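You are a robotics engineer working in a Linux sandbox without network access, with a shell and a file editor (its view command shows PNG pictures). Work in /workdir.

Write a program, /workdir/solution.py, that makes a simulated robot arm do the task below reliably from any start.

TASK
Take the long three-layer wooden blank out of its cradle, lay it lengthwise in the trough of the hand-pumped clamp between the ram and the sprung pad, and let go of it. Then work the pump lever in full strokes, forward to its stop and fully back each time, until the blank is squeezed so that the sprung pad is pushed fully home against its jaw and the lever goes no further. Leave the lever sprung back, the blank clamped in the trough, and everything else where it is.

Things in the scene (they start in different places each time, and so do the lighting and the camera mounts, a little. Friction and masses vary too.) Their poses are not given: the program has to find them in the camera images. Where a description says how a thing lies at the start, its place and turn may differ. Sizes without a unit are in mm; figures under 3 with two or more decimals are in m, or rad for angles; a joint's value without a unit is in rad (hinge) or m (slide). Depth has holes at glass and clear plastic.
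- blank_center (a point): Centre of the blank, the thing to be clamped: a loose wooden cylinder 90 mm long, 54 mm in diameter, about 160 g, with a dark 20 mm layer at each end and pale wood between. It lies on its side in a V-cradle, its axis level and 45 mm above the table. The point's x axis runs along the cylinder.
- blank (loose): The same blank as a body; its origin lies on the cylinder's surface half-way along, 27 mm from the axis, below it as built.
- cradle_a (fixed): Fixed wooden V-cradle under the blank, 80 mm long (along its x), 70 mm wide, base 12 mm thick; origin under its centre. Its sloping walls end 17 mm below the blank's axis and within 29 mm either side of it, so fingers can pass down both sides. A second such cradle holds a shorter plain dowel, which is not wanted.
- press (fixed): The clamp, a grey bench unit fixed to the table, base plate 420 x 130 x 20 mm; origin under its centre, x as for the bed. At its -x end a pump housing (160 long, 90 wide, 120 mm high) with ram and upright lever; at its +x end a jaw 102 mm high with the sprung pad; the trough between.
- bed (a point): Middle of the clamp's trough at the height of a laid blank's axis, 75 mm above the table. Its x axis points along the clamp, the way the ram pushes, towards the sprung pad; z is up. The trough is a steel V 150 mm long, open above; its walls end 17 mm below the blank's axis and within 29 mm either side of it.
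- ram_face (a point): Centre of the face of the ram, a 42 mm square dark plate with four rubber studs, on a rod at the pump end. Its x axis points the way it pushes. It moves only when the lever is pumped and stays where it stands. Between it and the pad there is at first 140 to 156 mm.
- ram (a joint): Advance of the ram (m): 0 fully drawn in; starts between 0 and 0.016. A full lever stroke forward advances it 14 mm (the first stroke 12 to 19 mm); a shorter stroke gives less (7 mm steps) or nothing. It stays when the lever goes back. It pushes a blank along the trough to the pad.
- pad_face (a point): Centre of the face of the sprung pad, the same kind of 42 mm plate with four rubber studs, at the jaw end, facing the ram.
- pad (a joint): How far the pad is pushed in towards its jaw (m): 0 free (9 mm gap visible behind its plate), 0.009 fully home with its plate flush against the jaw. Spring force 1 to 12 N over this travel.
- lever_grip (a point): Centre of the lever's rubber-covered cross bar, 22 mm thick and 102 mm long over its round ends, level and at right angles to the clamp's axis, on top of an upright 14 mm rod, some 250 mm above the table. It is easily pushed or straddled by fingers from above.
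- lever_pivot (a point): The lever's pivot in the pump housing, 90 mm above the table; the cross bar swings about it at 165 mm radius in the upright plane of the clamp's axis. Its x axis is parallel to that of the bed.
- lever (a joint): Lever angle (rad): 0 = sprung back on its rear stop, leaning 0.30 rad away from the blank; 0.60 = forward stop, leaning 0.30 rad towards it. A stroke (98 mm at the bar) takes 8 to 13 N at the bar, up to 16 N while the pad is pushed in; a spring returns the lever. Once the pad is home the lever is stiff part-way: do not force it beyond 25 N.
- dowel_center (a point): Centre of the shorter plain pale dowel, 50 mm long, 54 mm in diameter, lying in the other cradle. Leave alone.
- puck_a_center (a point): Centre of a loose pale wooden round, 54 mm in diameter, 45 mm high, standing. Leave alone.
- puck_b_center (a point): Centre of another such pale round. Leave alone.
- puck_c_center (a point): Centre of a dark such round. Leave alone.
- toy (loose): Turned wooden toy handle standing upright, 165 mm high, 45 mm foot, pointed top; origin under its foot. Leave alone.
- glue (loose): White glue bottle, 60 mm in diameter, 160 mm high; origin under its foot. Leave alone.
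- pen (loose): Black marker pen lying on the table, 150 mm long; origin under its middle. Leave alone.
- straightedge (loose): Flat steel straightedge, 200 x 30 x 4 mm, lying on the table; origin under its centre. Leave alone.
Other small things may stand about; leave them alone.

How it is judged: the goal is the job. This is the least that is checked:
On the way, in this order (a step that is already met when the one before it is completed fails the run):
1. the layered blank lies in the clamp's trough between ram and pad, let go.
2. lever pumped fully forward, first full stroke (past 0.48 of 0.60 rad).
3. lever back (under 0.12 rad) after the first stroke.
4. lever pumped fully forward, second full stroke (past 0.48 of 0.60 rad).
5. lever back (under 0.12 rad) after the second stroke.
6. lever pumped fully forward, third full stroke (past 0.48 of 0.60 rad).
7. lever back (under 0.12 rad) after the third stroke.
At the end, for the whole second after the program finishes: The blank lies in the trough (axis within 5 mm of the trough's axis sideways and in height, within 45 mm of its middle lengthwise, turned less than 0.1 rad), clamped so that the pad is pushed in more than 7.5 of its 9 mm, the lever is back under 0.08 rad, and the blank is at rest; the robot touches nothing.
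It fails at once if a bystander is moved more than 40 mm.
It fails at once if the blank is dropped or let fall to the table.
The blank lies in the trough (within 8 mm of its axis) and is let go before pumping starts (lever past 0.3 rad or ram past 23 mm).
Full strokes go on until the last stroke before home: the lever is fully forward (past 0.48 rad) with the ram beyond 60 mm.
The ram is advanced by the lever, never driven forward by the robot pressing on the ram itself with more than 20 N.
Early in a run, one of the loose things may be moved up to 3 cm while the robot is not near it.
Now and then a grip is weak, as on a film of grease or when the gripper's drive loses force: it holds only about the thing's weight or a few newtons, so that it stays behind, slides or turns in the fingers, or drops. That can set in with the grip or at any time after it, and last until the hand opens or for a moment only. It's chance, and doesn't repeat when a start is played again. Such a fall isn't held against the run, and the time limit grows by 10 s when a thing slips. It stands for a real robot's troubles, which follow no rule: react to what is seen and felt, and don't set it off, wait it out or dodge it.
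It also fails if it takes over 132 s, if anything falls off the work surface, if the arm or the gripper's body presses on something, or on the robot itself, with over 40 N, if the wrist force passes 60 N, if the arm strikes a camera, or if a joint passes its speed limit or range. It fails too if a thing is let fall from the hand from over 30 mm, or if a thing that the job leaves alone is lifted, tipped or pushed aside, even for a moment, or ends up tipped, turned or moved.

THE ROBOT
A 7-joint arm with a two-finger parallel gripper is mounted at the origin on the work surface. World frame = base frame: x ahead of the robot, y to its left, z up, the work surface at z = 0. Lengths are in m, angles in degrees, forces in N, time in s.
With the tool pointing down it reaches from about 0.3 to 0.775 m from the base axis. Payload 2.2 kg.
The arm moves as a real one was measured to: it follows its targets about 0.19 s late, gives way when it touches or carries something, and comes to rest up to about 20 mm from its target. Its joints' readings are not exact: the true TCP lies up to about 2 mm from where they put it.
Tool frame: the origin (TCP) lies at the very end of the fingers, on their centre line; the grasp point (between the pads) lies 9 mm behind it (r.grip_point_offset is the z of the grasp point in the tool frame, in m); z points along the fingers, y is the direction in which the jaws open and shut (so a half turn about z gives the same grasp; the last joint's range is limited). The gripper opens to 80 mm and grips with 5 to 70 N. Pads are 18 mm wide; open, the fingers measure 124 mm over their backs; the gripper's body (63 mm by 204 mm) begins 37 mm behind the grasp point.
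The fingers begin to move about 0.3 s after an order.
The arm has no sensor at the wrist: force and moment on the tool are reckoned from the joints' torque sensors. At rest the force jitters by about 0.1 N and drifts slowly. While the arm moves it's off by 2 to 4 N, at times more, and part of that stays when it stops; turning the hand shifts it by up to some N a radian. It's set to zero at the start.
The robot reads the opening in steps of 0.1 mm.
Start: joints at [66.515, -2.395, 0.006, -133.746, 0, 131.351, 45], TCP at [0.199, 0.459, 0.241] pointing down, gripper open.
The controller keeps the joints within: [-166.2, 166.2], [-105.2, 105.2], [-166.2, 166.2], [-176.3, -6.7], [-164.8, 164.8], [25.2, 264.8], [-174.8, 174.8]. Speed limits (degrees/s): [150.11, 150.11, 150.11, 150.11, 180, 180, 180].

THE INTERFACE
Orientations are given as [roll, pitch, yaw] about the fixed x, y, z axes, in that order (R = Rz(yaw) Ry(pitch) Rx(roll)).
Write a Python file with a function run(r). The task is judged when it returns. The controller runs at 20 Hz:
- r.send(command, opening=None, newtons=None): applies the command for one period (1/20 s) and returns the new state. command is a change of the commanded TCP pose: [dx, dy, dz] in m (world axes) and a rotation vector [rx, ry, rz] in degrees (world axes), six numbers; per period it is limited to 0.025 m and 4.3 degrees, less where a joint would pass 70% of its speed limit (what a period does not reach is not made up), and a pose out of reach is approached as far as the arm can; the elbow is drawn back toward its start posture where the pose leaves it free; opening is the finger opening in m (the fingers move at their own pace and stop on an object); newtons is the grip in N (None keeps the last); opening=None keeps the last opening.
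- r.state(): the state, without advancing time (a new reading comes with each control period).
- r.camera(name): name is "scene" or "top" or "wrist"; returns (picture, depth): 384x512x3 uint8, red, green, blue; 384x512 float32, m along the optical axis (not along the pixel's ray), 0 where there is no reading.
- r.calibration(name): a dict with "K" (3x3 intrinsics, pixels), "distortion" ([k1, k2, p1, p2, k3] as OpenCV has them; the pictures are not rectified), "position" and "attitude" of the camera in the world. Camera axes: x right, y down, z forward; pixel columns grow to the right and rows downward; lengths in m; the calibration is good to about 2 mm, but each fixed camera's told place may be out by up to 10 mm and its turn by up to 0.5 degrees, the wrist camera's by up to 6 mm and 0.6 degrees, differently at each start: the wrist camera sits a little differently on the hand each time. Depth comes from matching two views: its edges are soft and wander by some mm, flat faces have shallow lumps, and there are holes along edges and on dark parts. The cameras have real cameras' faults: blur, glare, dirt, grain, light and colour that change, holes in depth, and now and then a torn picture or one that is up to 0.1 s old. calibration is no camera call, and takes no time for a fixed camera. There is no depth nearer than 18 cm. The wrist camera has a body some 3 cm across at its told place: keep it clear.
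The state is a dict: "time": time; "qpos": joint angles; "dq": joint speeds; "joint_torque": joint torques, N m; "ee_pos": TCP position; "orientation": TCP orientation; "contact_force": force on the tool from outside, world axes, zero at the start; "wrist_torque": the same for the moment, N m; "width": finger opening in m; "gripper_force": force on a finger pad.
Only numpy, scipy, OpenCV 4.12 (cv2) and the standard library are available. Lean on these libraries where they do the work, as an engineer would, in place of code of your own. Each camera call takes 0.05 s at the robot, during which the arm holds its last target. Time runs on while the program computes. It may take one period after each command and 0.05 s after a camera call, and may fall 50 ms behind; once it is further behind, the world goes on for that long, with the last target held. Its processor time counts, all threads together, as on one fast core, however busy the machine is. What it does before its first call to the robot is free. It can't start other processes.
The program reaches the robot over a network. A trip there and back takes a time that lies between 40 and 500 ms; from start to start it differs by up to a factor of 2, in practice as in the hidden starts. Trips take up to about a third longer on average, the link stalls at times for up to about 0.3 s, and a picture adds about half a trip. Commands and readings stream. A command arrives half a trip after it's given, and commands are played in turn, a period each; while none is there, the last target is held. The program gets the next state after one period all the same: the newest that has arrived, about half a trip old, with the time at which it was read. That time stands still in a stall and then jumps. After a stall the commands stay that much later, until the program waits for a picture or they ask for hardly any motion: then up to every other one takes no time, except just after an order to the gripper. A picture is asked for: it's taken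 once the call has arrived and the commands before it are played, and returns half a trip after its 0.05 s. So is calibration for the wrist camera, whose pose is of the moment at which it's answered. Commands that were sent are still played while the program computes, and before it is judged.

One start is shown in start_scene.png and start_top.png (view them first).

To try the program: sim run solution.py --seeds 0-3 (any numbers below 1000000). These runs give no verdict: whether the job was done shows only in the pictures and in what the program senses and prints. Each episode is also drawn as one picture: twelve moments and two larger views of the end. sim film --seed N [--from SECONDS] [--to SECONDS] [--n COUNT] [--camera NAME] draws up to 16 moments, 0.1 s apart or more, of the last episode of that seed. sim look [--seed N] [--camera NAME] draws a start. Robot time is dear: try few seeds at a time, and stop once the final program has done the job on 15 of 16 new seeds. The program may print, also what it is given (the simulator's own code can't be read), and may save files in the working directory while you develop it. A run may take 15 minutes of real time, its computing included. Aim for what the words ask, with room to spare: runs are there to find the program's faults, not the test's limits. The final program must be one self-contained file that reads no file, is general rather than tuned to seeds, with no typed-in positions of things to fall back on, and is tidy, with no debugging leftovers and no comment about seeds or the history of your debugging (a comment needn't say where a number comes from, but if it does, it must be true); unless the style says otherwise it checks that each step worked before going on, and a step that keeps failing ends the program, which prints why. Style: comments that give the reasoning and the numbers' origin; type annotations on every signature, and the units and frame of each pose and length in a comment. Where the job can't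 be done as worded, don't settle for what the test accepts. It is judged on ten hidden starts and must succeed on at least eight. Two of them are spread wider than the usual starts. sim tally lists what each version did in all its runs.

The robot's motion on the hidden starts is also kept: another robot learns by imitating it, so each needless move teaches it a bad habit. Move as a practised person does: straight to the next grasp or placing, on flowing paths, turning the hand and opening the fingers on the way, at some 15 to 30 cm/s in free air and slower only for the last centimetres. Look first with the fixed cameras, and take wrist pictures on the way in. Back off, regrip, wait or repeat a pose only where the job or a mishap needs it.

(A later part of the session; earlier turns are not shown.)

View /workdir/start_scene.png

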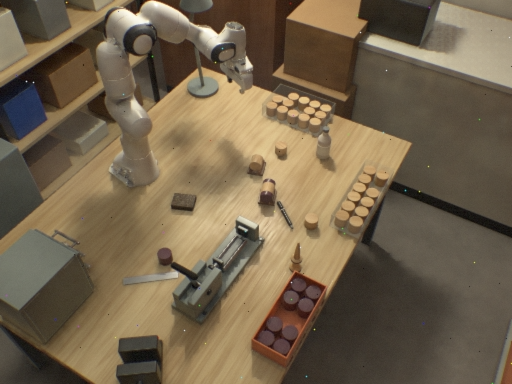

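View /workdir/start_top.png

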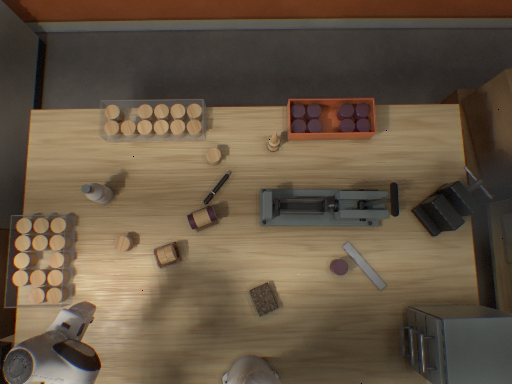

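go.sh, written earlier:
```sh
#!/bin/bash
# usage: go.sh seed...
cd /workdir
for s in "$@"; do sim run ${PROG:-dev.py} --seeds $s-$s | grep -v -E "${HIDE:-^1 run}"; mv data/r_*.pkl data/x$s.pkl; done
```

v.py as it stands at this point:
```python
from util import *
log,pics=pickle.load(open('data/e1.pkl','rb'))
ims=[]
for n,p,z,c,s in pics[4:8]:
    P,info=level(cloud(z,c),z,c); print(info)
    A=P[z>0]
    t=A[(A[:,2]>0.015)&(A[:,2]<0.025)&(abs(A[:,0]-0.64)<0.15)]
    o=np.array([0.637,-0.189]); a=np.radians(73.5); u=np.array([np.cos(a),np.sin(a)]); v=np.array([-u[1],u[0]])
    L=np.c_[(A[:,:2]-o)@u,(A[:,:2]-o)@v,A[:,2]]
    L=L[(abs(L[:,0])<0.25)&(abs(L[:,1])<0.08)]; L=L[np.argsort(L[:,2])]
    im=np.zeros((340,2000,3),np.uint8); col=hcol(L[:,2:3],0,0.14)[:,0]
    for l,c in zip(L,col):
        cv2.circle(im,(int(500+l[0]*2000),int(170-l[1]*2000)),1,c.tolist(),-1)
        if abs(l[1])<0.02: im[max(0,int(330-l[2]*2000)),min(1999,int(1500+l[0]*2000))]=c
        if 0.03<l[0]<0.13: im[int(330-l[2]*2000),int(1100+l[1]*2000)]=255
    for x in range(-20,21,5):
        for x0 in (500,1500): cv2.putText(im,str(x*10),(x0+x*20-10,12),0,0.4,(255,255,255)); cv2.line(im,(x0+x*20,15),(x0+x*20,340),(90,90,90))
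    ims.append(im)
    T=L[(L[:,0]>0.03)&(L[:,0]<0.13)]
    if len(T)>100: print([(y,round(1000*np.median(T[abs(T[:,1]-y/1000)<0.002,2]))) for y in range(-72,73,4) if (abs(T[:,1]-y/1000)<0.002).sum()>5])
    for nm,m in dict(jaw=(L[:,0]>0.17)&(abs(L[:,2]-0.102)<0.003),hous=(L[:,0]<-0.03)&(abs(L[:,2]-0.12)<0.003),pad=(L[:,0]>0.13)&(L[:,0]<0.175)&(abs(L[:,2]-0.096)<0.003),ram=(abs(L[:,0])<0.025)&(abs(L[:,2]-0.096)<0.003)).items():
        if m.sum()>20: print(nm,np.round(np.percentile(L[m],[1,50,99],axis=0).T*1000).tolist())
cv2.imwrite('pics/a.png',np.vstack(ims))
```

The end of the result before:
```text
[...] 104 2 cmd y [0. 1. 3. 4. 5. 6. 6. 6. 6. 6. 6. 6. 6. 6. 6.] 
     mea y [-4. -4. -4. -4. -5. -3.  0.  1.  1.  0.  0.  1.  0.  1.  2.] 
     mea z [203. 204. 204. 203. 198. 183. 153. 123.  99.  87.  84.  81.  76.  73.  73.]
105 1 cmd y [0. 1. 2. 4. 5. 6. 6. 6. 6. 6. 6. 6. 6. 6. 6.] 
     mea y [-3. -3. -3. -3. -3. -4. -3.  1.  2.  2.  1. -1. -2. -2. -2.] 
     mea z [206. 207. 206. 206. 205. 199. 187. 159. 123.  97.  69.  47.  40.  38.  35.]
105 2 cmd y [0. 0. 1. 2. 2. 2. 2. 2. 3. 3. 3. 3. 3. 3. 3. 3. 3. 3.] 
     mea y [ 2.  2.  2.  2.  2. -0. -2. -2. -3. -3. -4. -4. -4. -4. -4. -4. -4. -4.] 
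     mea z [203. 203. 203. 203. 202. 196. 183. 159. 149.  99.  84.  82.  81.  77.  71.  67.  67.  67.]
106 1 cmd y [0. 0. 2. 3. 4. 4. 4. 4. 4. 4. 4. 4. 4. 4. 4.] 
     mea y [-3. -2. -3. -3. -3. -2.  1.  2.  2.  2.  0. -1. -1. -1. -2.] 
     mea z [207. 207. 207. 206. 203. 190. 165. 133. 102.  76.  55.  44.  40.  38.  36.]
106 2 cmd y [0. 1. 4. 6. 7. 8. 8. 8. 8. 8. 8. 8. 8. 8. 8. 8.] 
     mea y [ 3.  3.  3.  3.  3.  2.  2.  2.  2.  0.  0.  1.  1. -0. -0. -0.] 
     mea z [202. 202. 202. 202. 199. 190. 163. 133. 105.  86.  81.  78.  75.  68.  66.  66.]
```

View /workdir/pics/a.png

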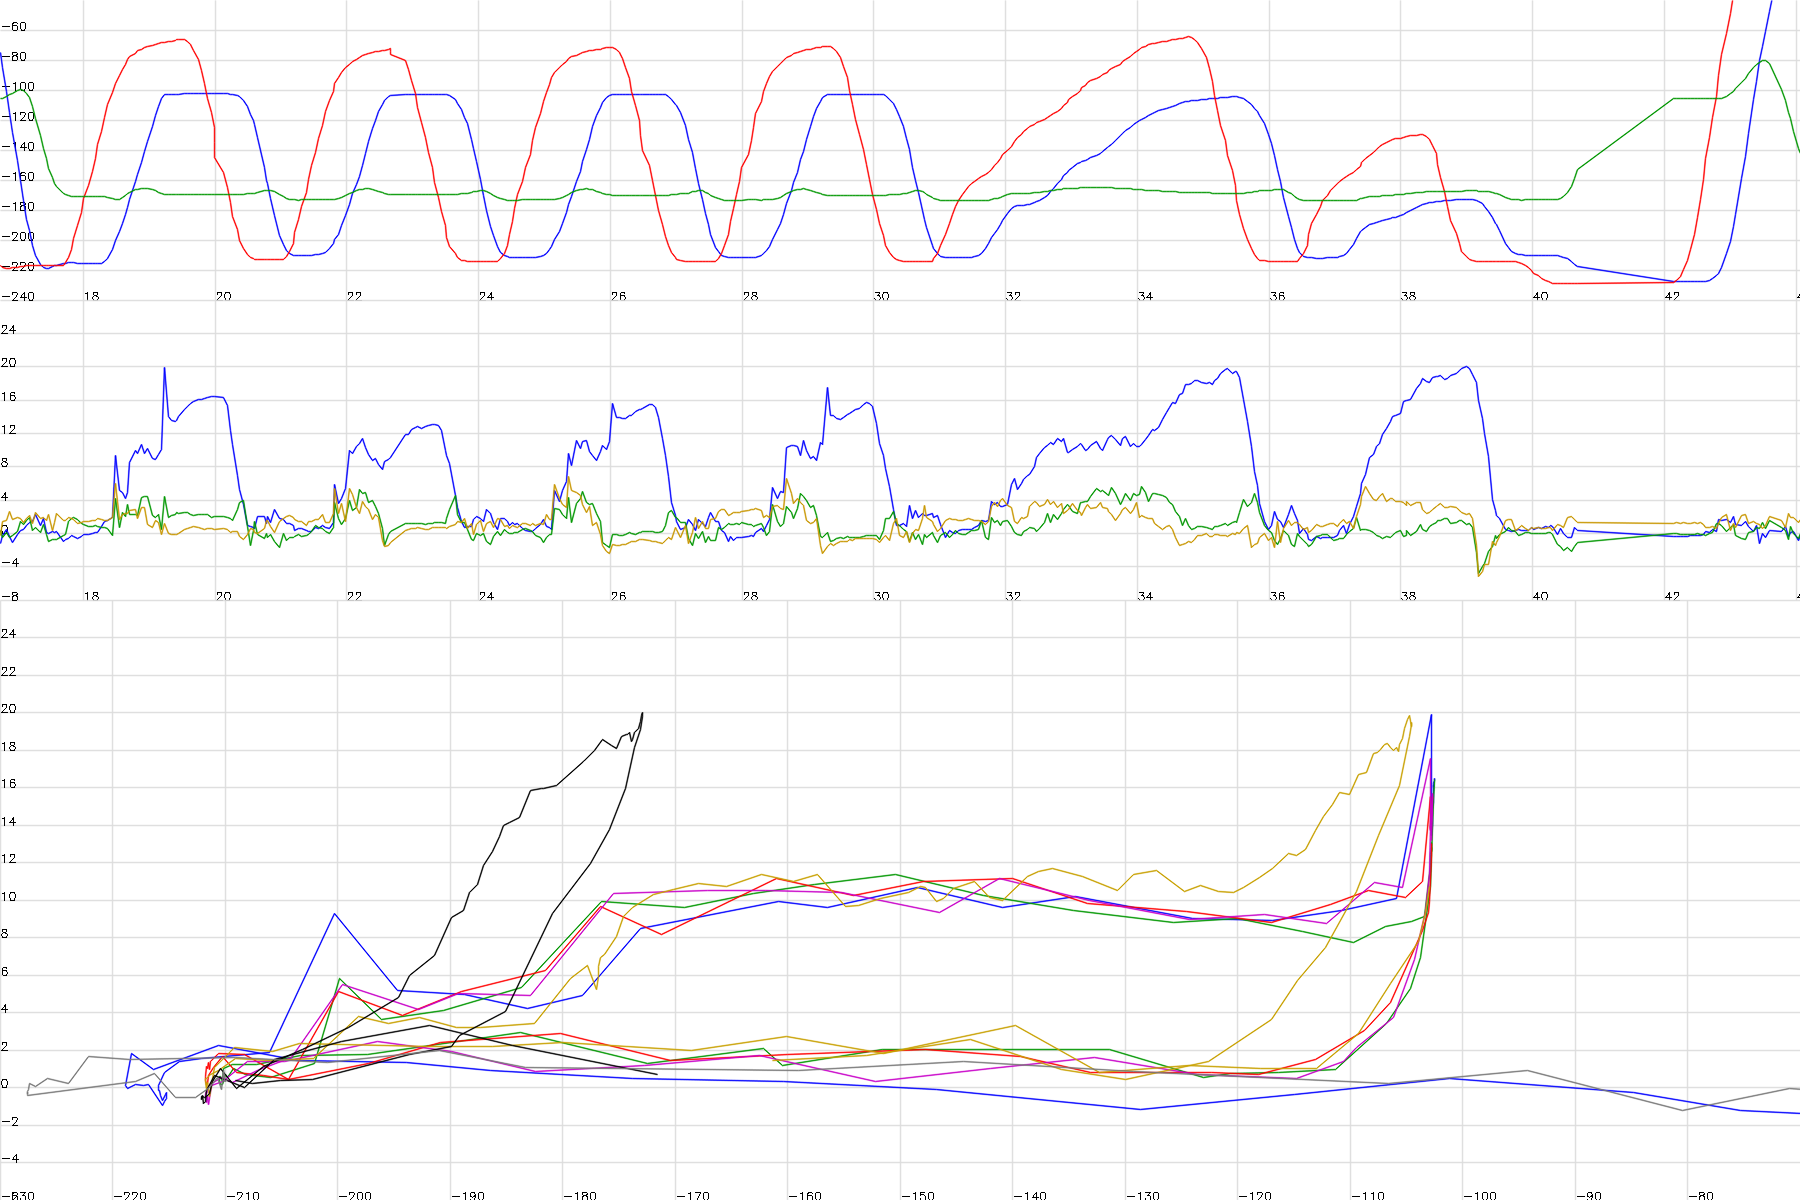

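```bash
cd /workdir; sim run solution.py --seeds 200-207 | sed 's/peaks (forces.*limit)//'
```

```text
seed 200: ran (49.04 s, 0.48 s of it while the program computed)
  : {'wrist_N': 19.63, 'joint_speed': 0.45}
  printed:
    At 7.5 s the blank slipped from the fingers; trying again.
    The lever turned stiff after 5 full strokes: the pad is home.
    The lever is back, at -0.03 rad.
    The blank is at the jaw, seen 4 mm from its clamped place.
seed 201: ran (40.87 s, 0.51 s of it while the program computed)
  : {'wrist_N': 19.28, 'joint_speed': 0.44}
  printed:
    The lever turned stiff after 5 full strokes: the pad is home.
    The lever is back, at -0.01 rad.
    The blank is at the jaw, seen 3 mm from its clamped place.
seed 202: ran (44.99 s, 0.45 s of it while the program computed)
  : {'wrist_N': 19.33, 'joint_speed': 0.37}
  printed:
    The lever turned stiff after 5 full strokes: the pad is home.
    The lever is back, at -0.01 rad.
    The blank is at the jaw, seen 3 mm from its clamped place.
seed 203: ran (43.67 s, 0.54 s of it while the program computed)
  : {'wrist_N': 19.72, 'joint_speed': 0.35}
  printed:
    The lever turned stiff after 5 full strokes: the pad is home.
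    The lever is back, at -0.02 rad.
    The blank is at the jaw, seen 3 mm from its clamped place.
seed 204: ran (39.28 s, 0.47 s of it while the program computed)
  : {'wrist_N': 18.74, 'joint_speed': 0.26}
  printed:
    The lever turned stiff after 5 full strokes: the pad is home.
    The lever is back, at -0.01 rad.
    The blank is at the jaw, seen 3 mm from its clamped place.
seed 205: ran (44.78 s, 0.53 s of it while the program computed)
  : {'wrist_N': 20.2, 'joint_speed': 0.28}
  printed:
    The lever turned stiff after 5 full strokes: the pad is home.
    The lever is back, at -0.02 rad.
    The blank is at the jaw, seen 5 mm from its clamped place.
seed 206: ran (38.74 s, 0.51 s of it while the program computed)
  : {'wrist_N': 19.87, 'joint_speed': 0.33}
  printed:
    The lever turned stiff after 5 full strokes: the pad is home.
    The lever is back, at -0.01 rad.
    The blank is at the jaw, seen 3 mm from its clamped place.
seed 207: ran (43.48 s, 0.48 s of it while the program computed)
  : {'wrist_N': 19.18, 'joint_speed': 0.28}
  printed:
    The lever turned stiff after 5 full strokes: the pad is home.
    The lever is back, at -0.01 rad.
    The blank is at the jaw, seen 2 mm from its clamped place.
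seed 200 drawn, picture: /workdir/pics/film_43_200.png
seed 201 drawn, picture: /workdir/pics/film_43_201.png
seed 202 drawn, picture: /workdir/pics/film_43_202.png
seed 203 drawn, picture: /workdir/pics/film_43_203.png
seed 204 drawn, picture: /workdir/pics/film_43_204.png
seed 205 drawn, picture: /workdir/pics/film_43_205.png
seed 206 drawn, picture: /workdir/pics/film_43_206.png
seed 207 drawn, picture: /workdir/pics/film_43_207.png
8 run
```

```bash
cd /workdir; sim film --seed 200 --from 5 --to 14 --n 12; cat > cmp.py <<'E'
import sys,glob,cv2,subprocess,numpy as np
rows=[]
for k in sys.argv[1:]:
    out=subprocess.run(['sim','look','--seed',k,'--camera','top'],capture_output=True,text=True).stdout
    a=cv2.resize(cv2.imread(out.split('picture: ')[1].strip()),(600,450))
    f=sorted(glob.glob(f'pics/film_*_{k}.png'),key=lambda p:int(p.split('_')[1]))[-1]
    b=cv2.imread(f)[675:,600:]
    n=lambda x:np.clip(x*(130/x[150:400,60:520].mean()),0,255).astype(np.uint8)
    r=np.hstack([cv2.resize(n(x)[115:365,50:530],None,fx=1.05,fy=1.05) for x in (a,b)]); cv2.putText(r,k,(5,20),0,.7,(0,0,255),2); rows.append(r)
cv2.imwrite('pics/a.png',np.vstack([np.hstack(rows[i:i+2]) for i in range(0,len(rows),2)]))
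E
python3 cmp.py 200 201 202 203 204 205 206 207; ls -t pics | grep part | head -1
```

View /workdir/pics/a.png

```text
picture: /workdir/pics/part_1_200.png
part_1_200.png
```

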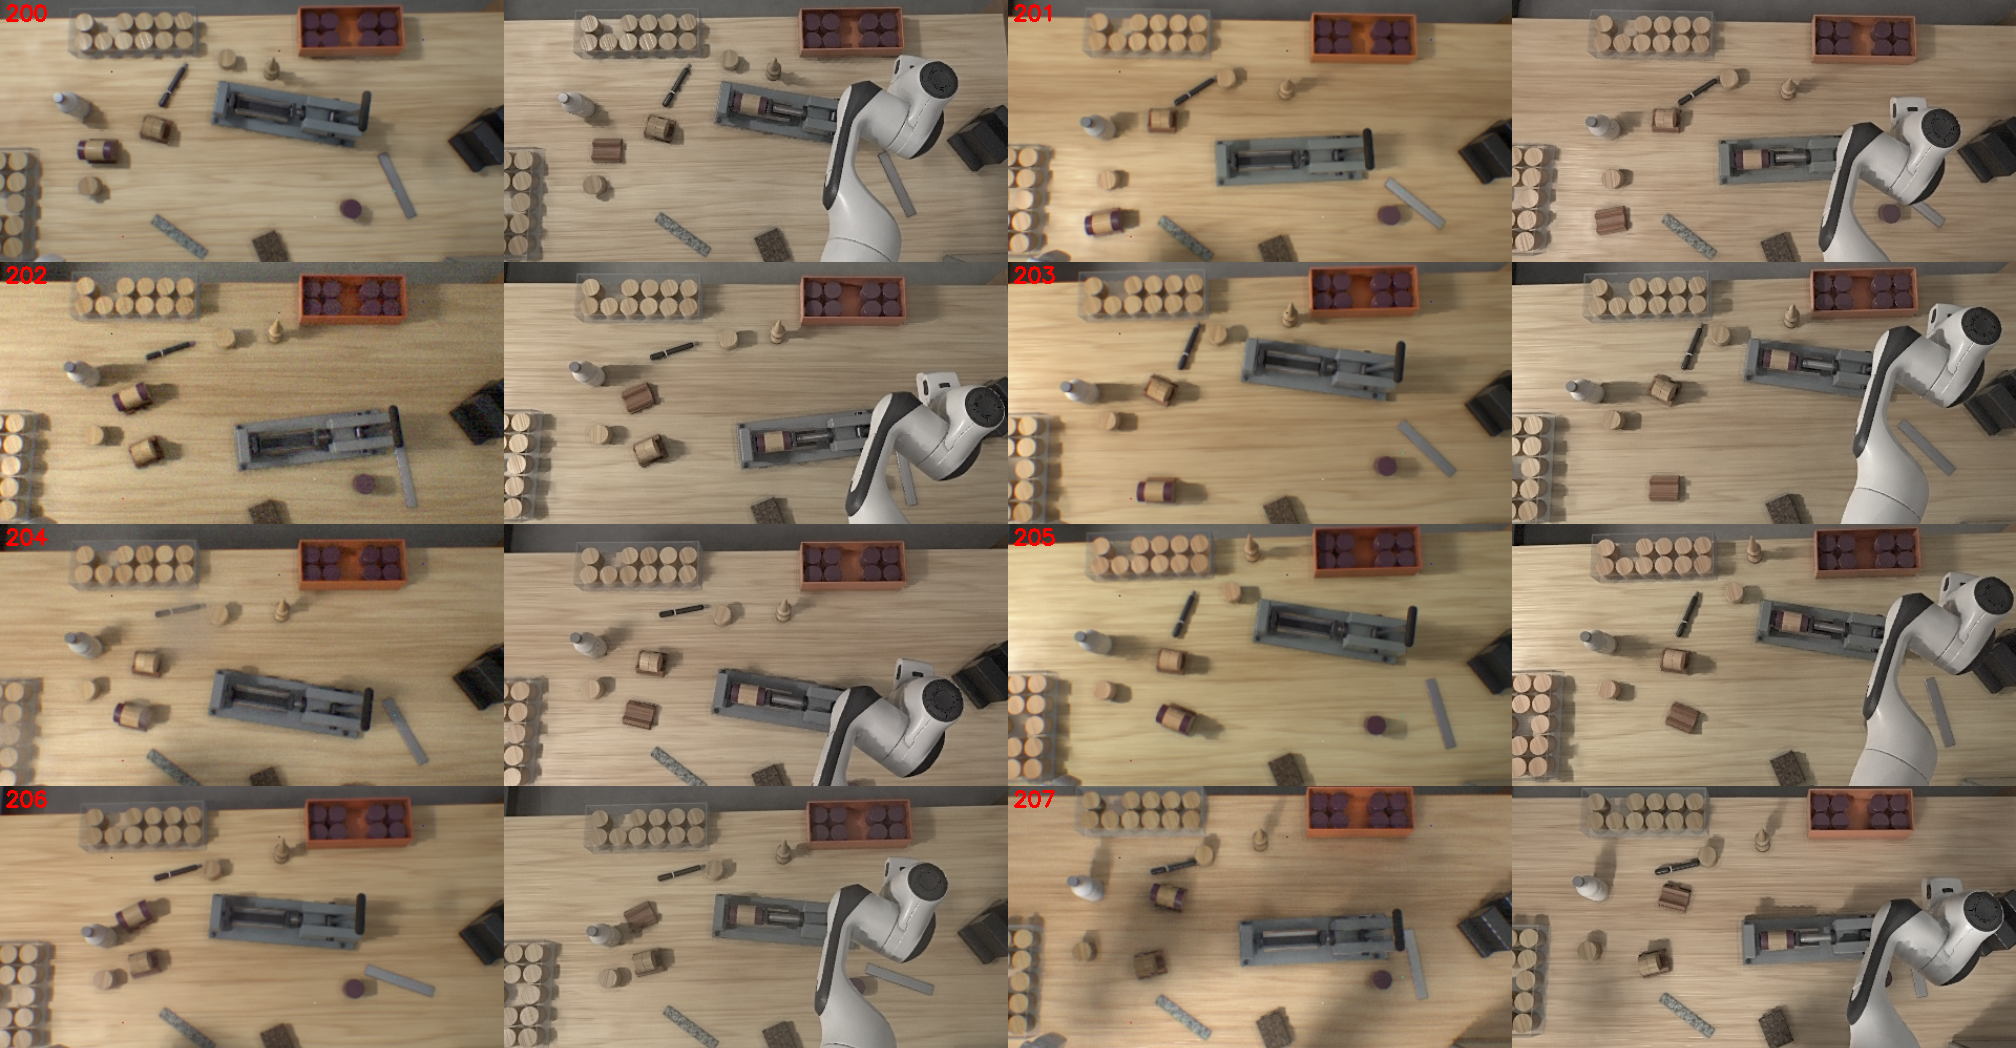

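View /workdir/pics/part_1_200.png

```bash
cd /workdir; sim run solution.py --seeds 208-215 | sed 's/peaks (forces.*limit)//' | grep -v drawn; python3 cmp.py 208 209 210 211 212 213 214 215
```

View /workdir/pics/a.png

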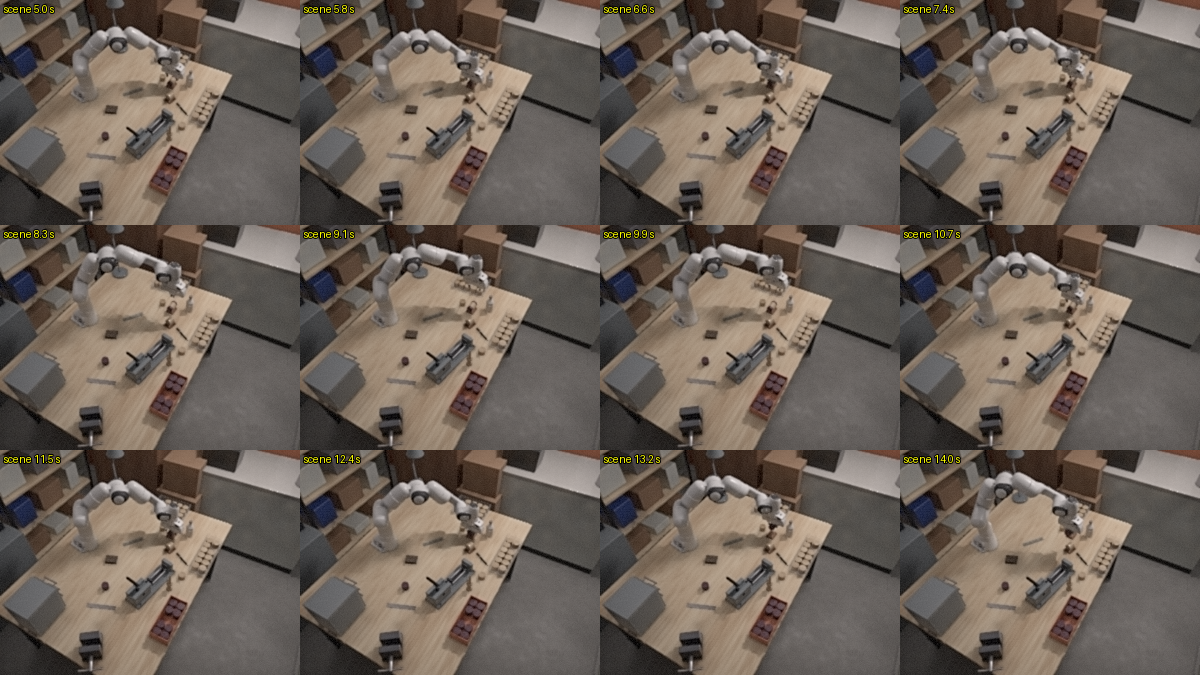

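```text
seed 208: ran (40.74 s, 0.44 s of it while the program computed)
  : {'wrist_N': 19.84, 'joint_speed': 0.39}
  printed:
    The lever turned stiff after 4 full strokes: the pad is home.
    The lever is back, at 0.00 rad.
    The blank is at the jaw, seen 2 mm from its clamped place.
seed 209: ran (41.18 s, 0.49 s of it while the program computed)
  : {'wrist_N': 19.11, 'joint_speed': 0.33}
  printed:
    The lever turned stiff after 5 full strokes: the pad is home.
    The lever is back, at -0.00 rad.
    The blank is at the jaw, seen 2 mm from its clamped place.
seed 210: ran (36.83 s, 0.53 s of it while the program computed)
  : {'wrist_N': 20.12, 'joint_speed': 0.41}
  printed:
    The lever turned stiff after 4 full strokes: the pad is home.
    The lever is back, at -0.01 rad.
    The blank is at the jaw, seen 2 mm from its clamped place.
seed 211: ran (40.85 s, 0.5 s of it while the program computed)
  : {'wrist_N': 18.19, 'joint_speed': 0.34}
  printed:
    The lever turned stiff after 5 full strokes: the pad is home.
    The lever is back, at -0.01 rad.
    The blank is at the jaw, seen 4 mm from its clamped place.
seed 212: ran (42.36 s, 0.5 s of it while the program computed)
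  : {'wrist_N': 20.68, 'joint_speed': 0.35}
  printed:
    The lever turned stiff after 5 full strokes: the pad is home.
    The lever is back, at -0.02 rad.
    The blank is at the jaw, seen 4 mm from its clamped place.
seed 213: ran (36.67 s, 0.46 s of it while the program computed)
  : {'wrist_N': 19.52, 'joint_speed': 0.42}
  printed:
    The lever turned stiff after 4 full strokes: the pad is home.
    The lever is back, at -0.01 rad.
    The blank is at the jaw, seen 2 mm from its clamped place.
seed 214: ran (35.71 s, 0.51 s of it while the program computed)
  : {'wrist_N': 19.43, 'joint_speed': 0.43}
  printed:
    The lever turned stiff after 4 full strokes: the pad is home.
    The lever is back, at -0.01 rad.
    The blank is at the jaw, seen 5 mm from its clamped place.
seed 215: ran (39.0 s, 0.51 s of it while the program computed)
  : {'wrist_N': 19.52, 'joint_speed': 0.26}
  printed:
    The lever turned stiff after 5 full strokes: the pad is home.
    The lever is back, at -0.01 rad.
    The blank is at the jaw, seen 1 mm from its clamped place.
8 run
```

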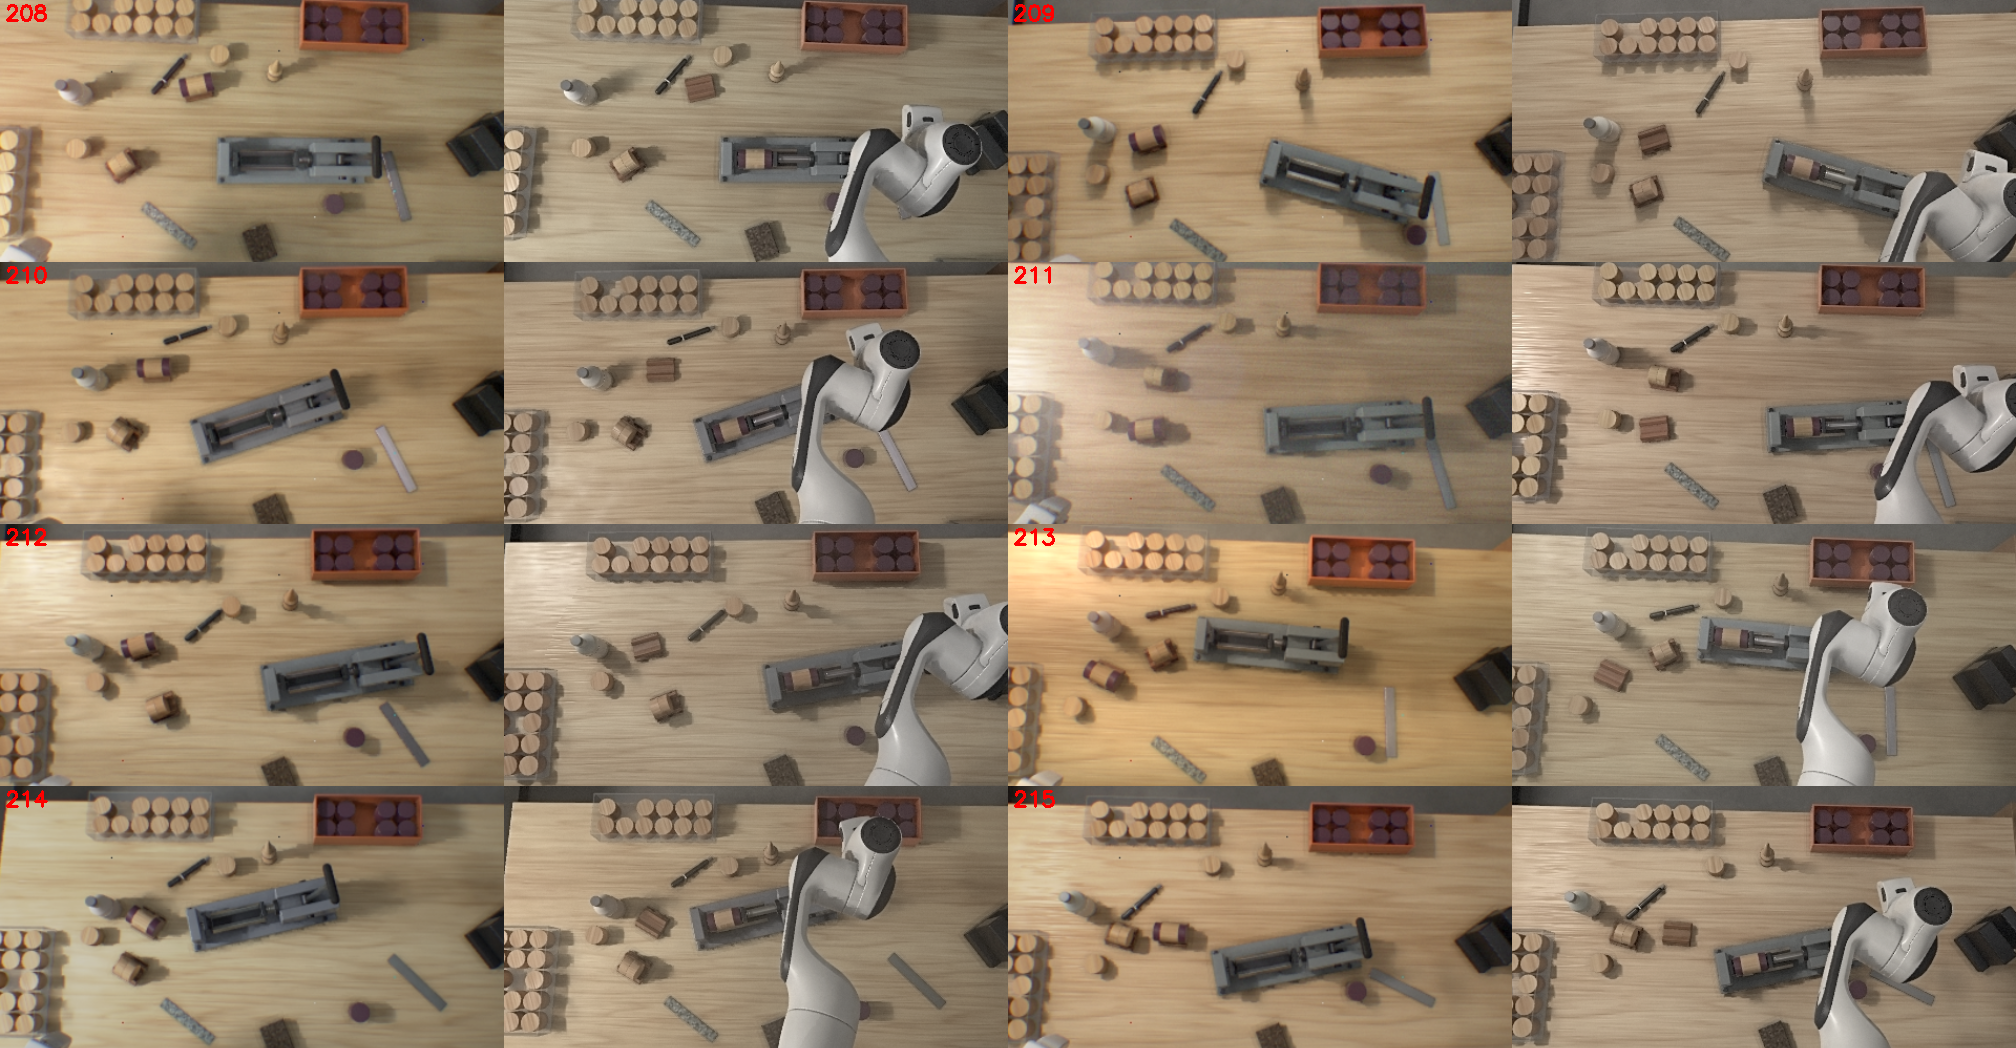

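```bash
cd /workdir; sim tally solution.py | tail -8; grep -nE 'DBG|seed|open\(|pickle|\.note' solution.py; python3 - <<'E'
import ast
t=ast.parse(open('solution.py').read())
print([f.name for f in ast.walk(t) if isinstance(f,ast.FunctionDef) and (f.returns is None or any(a.annotation is None and a.arg!='self' for a in f.args.args))])
names={n.id for n in ast.walk(t) if isinstance(n,ast.Name)}
print([a.name for n in ast.walk(t) if isinstance(n,(ast.Import,ast.ImportFrom)) for a in n.names if (a.asname or a.name) not in names])
E
mkdir -p dev_files; mv cap.py cmp.py cur*.py dev*.py exp1.py go.sh inj.* p1.py p2.py plot.py st.py t.py util.py v.py data dev_files/; rm -rf __pycache__; ls
```

```text
version 2, cap.py: 11 runs, on seeds 1-11; peak wrist force 0 N, highest fall 0 mm, largest shift of a thing to be left alone 0 mm
version 3, exp1.py: 1 runs, on seeds 0; peak wrist force 1 N, highest fall 0 mm, largest shift of a thing to be left alone 0 mm
version 4, dev.py: 1 runs, on seeds 0; peak wrist force 20 N, highest fall 0 mm, largest shift of a thing to be left alone 0 mm
version 5, dev.py: 10 runs, on seeds 1,3,6-8,100-104; peak wrist force 22 N, highest fall 0 mm, largest shift of a thing to be left alone 0 mm
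version 6, inj.py: 7 runs, on seeds 2,4-5,9-11; peak wrist force 45 N, highest fall 147 mm, largest shift of a thing to be left alone 21 mm
version 7, dev2.py: 1 runs, on seeds 0; peak wrist force 20 N, highest fall 0 mm, largest shift of a thing to be left alone 0 mm
version 8, dev.py: 3 runs, on seeds 104-106; peak wrist force 22 N, highest fall 0 mm, largest shift of a thing to be left alone 0 mm
version 9, solution.py as it stands: 16 runs, on seeds 200-215; peak wrist force 21 N, highest fall 0 mm, largest shift of a thing to be left alone 0 mm
[]
['annotations']
dev_files
pics
solution.py
start_scene.png
start_top.png
```

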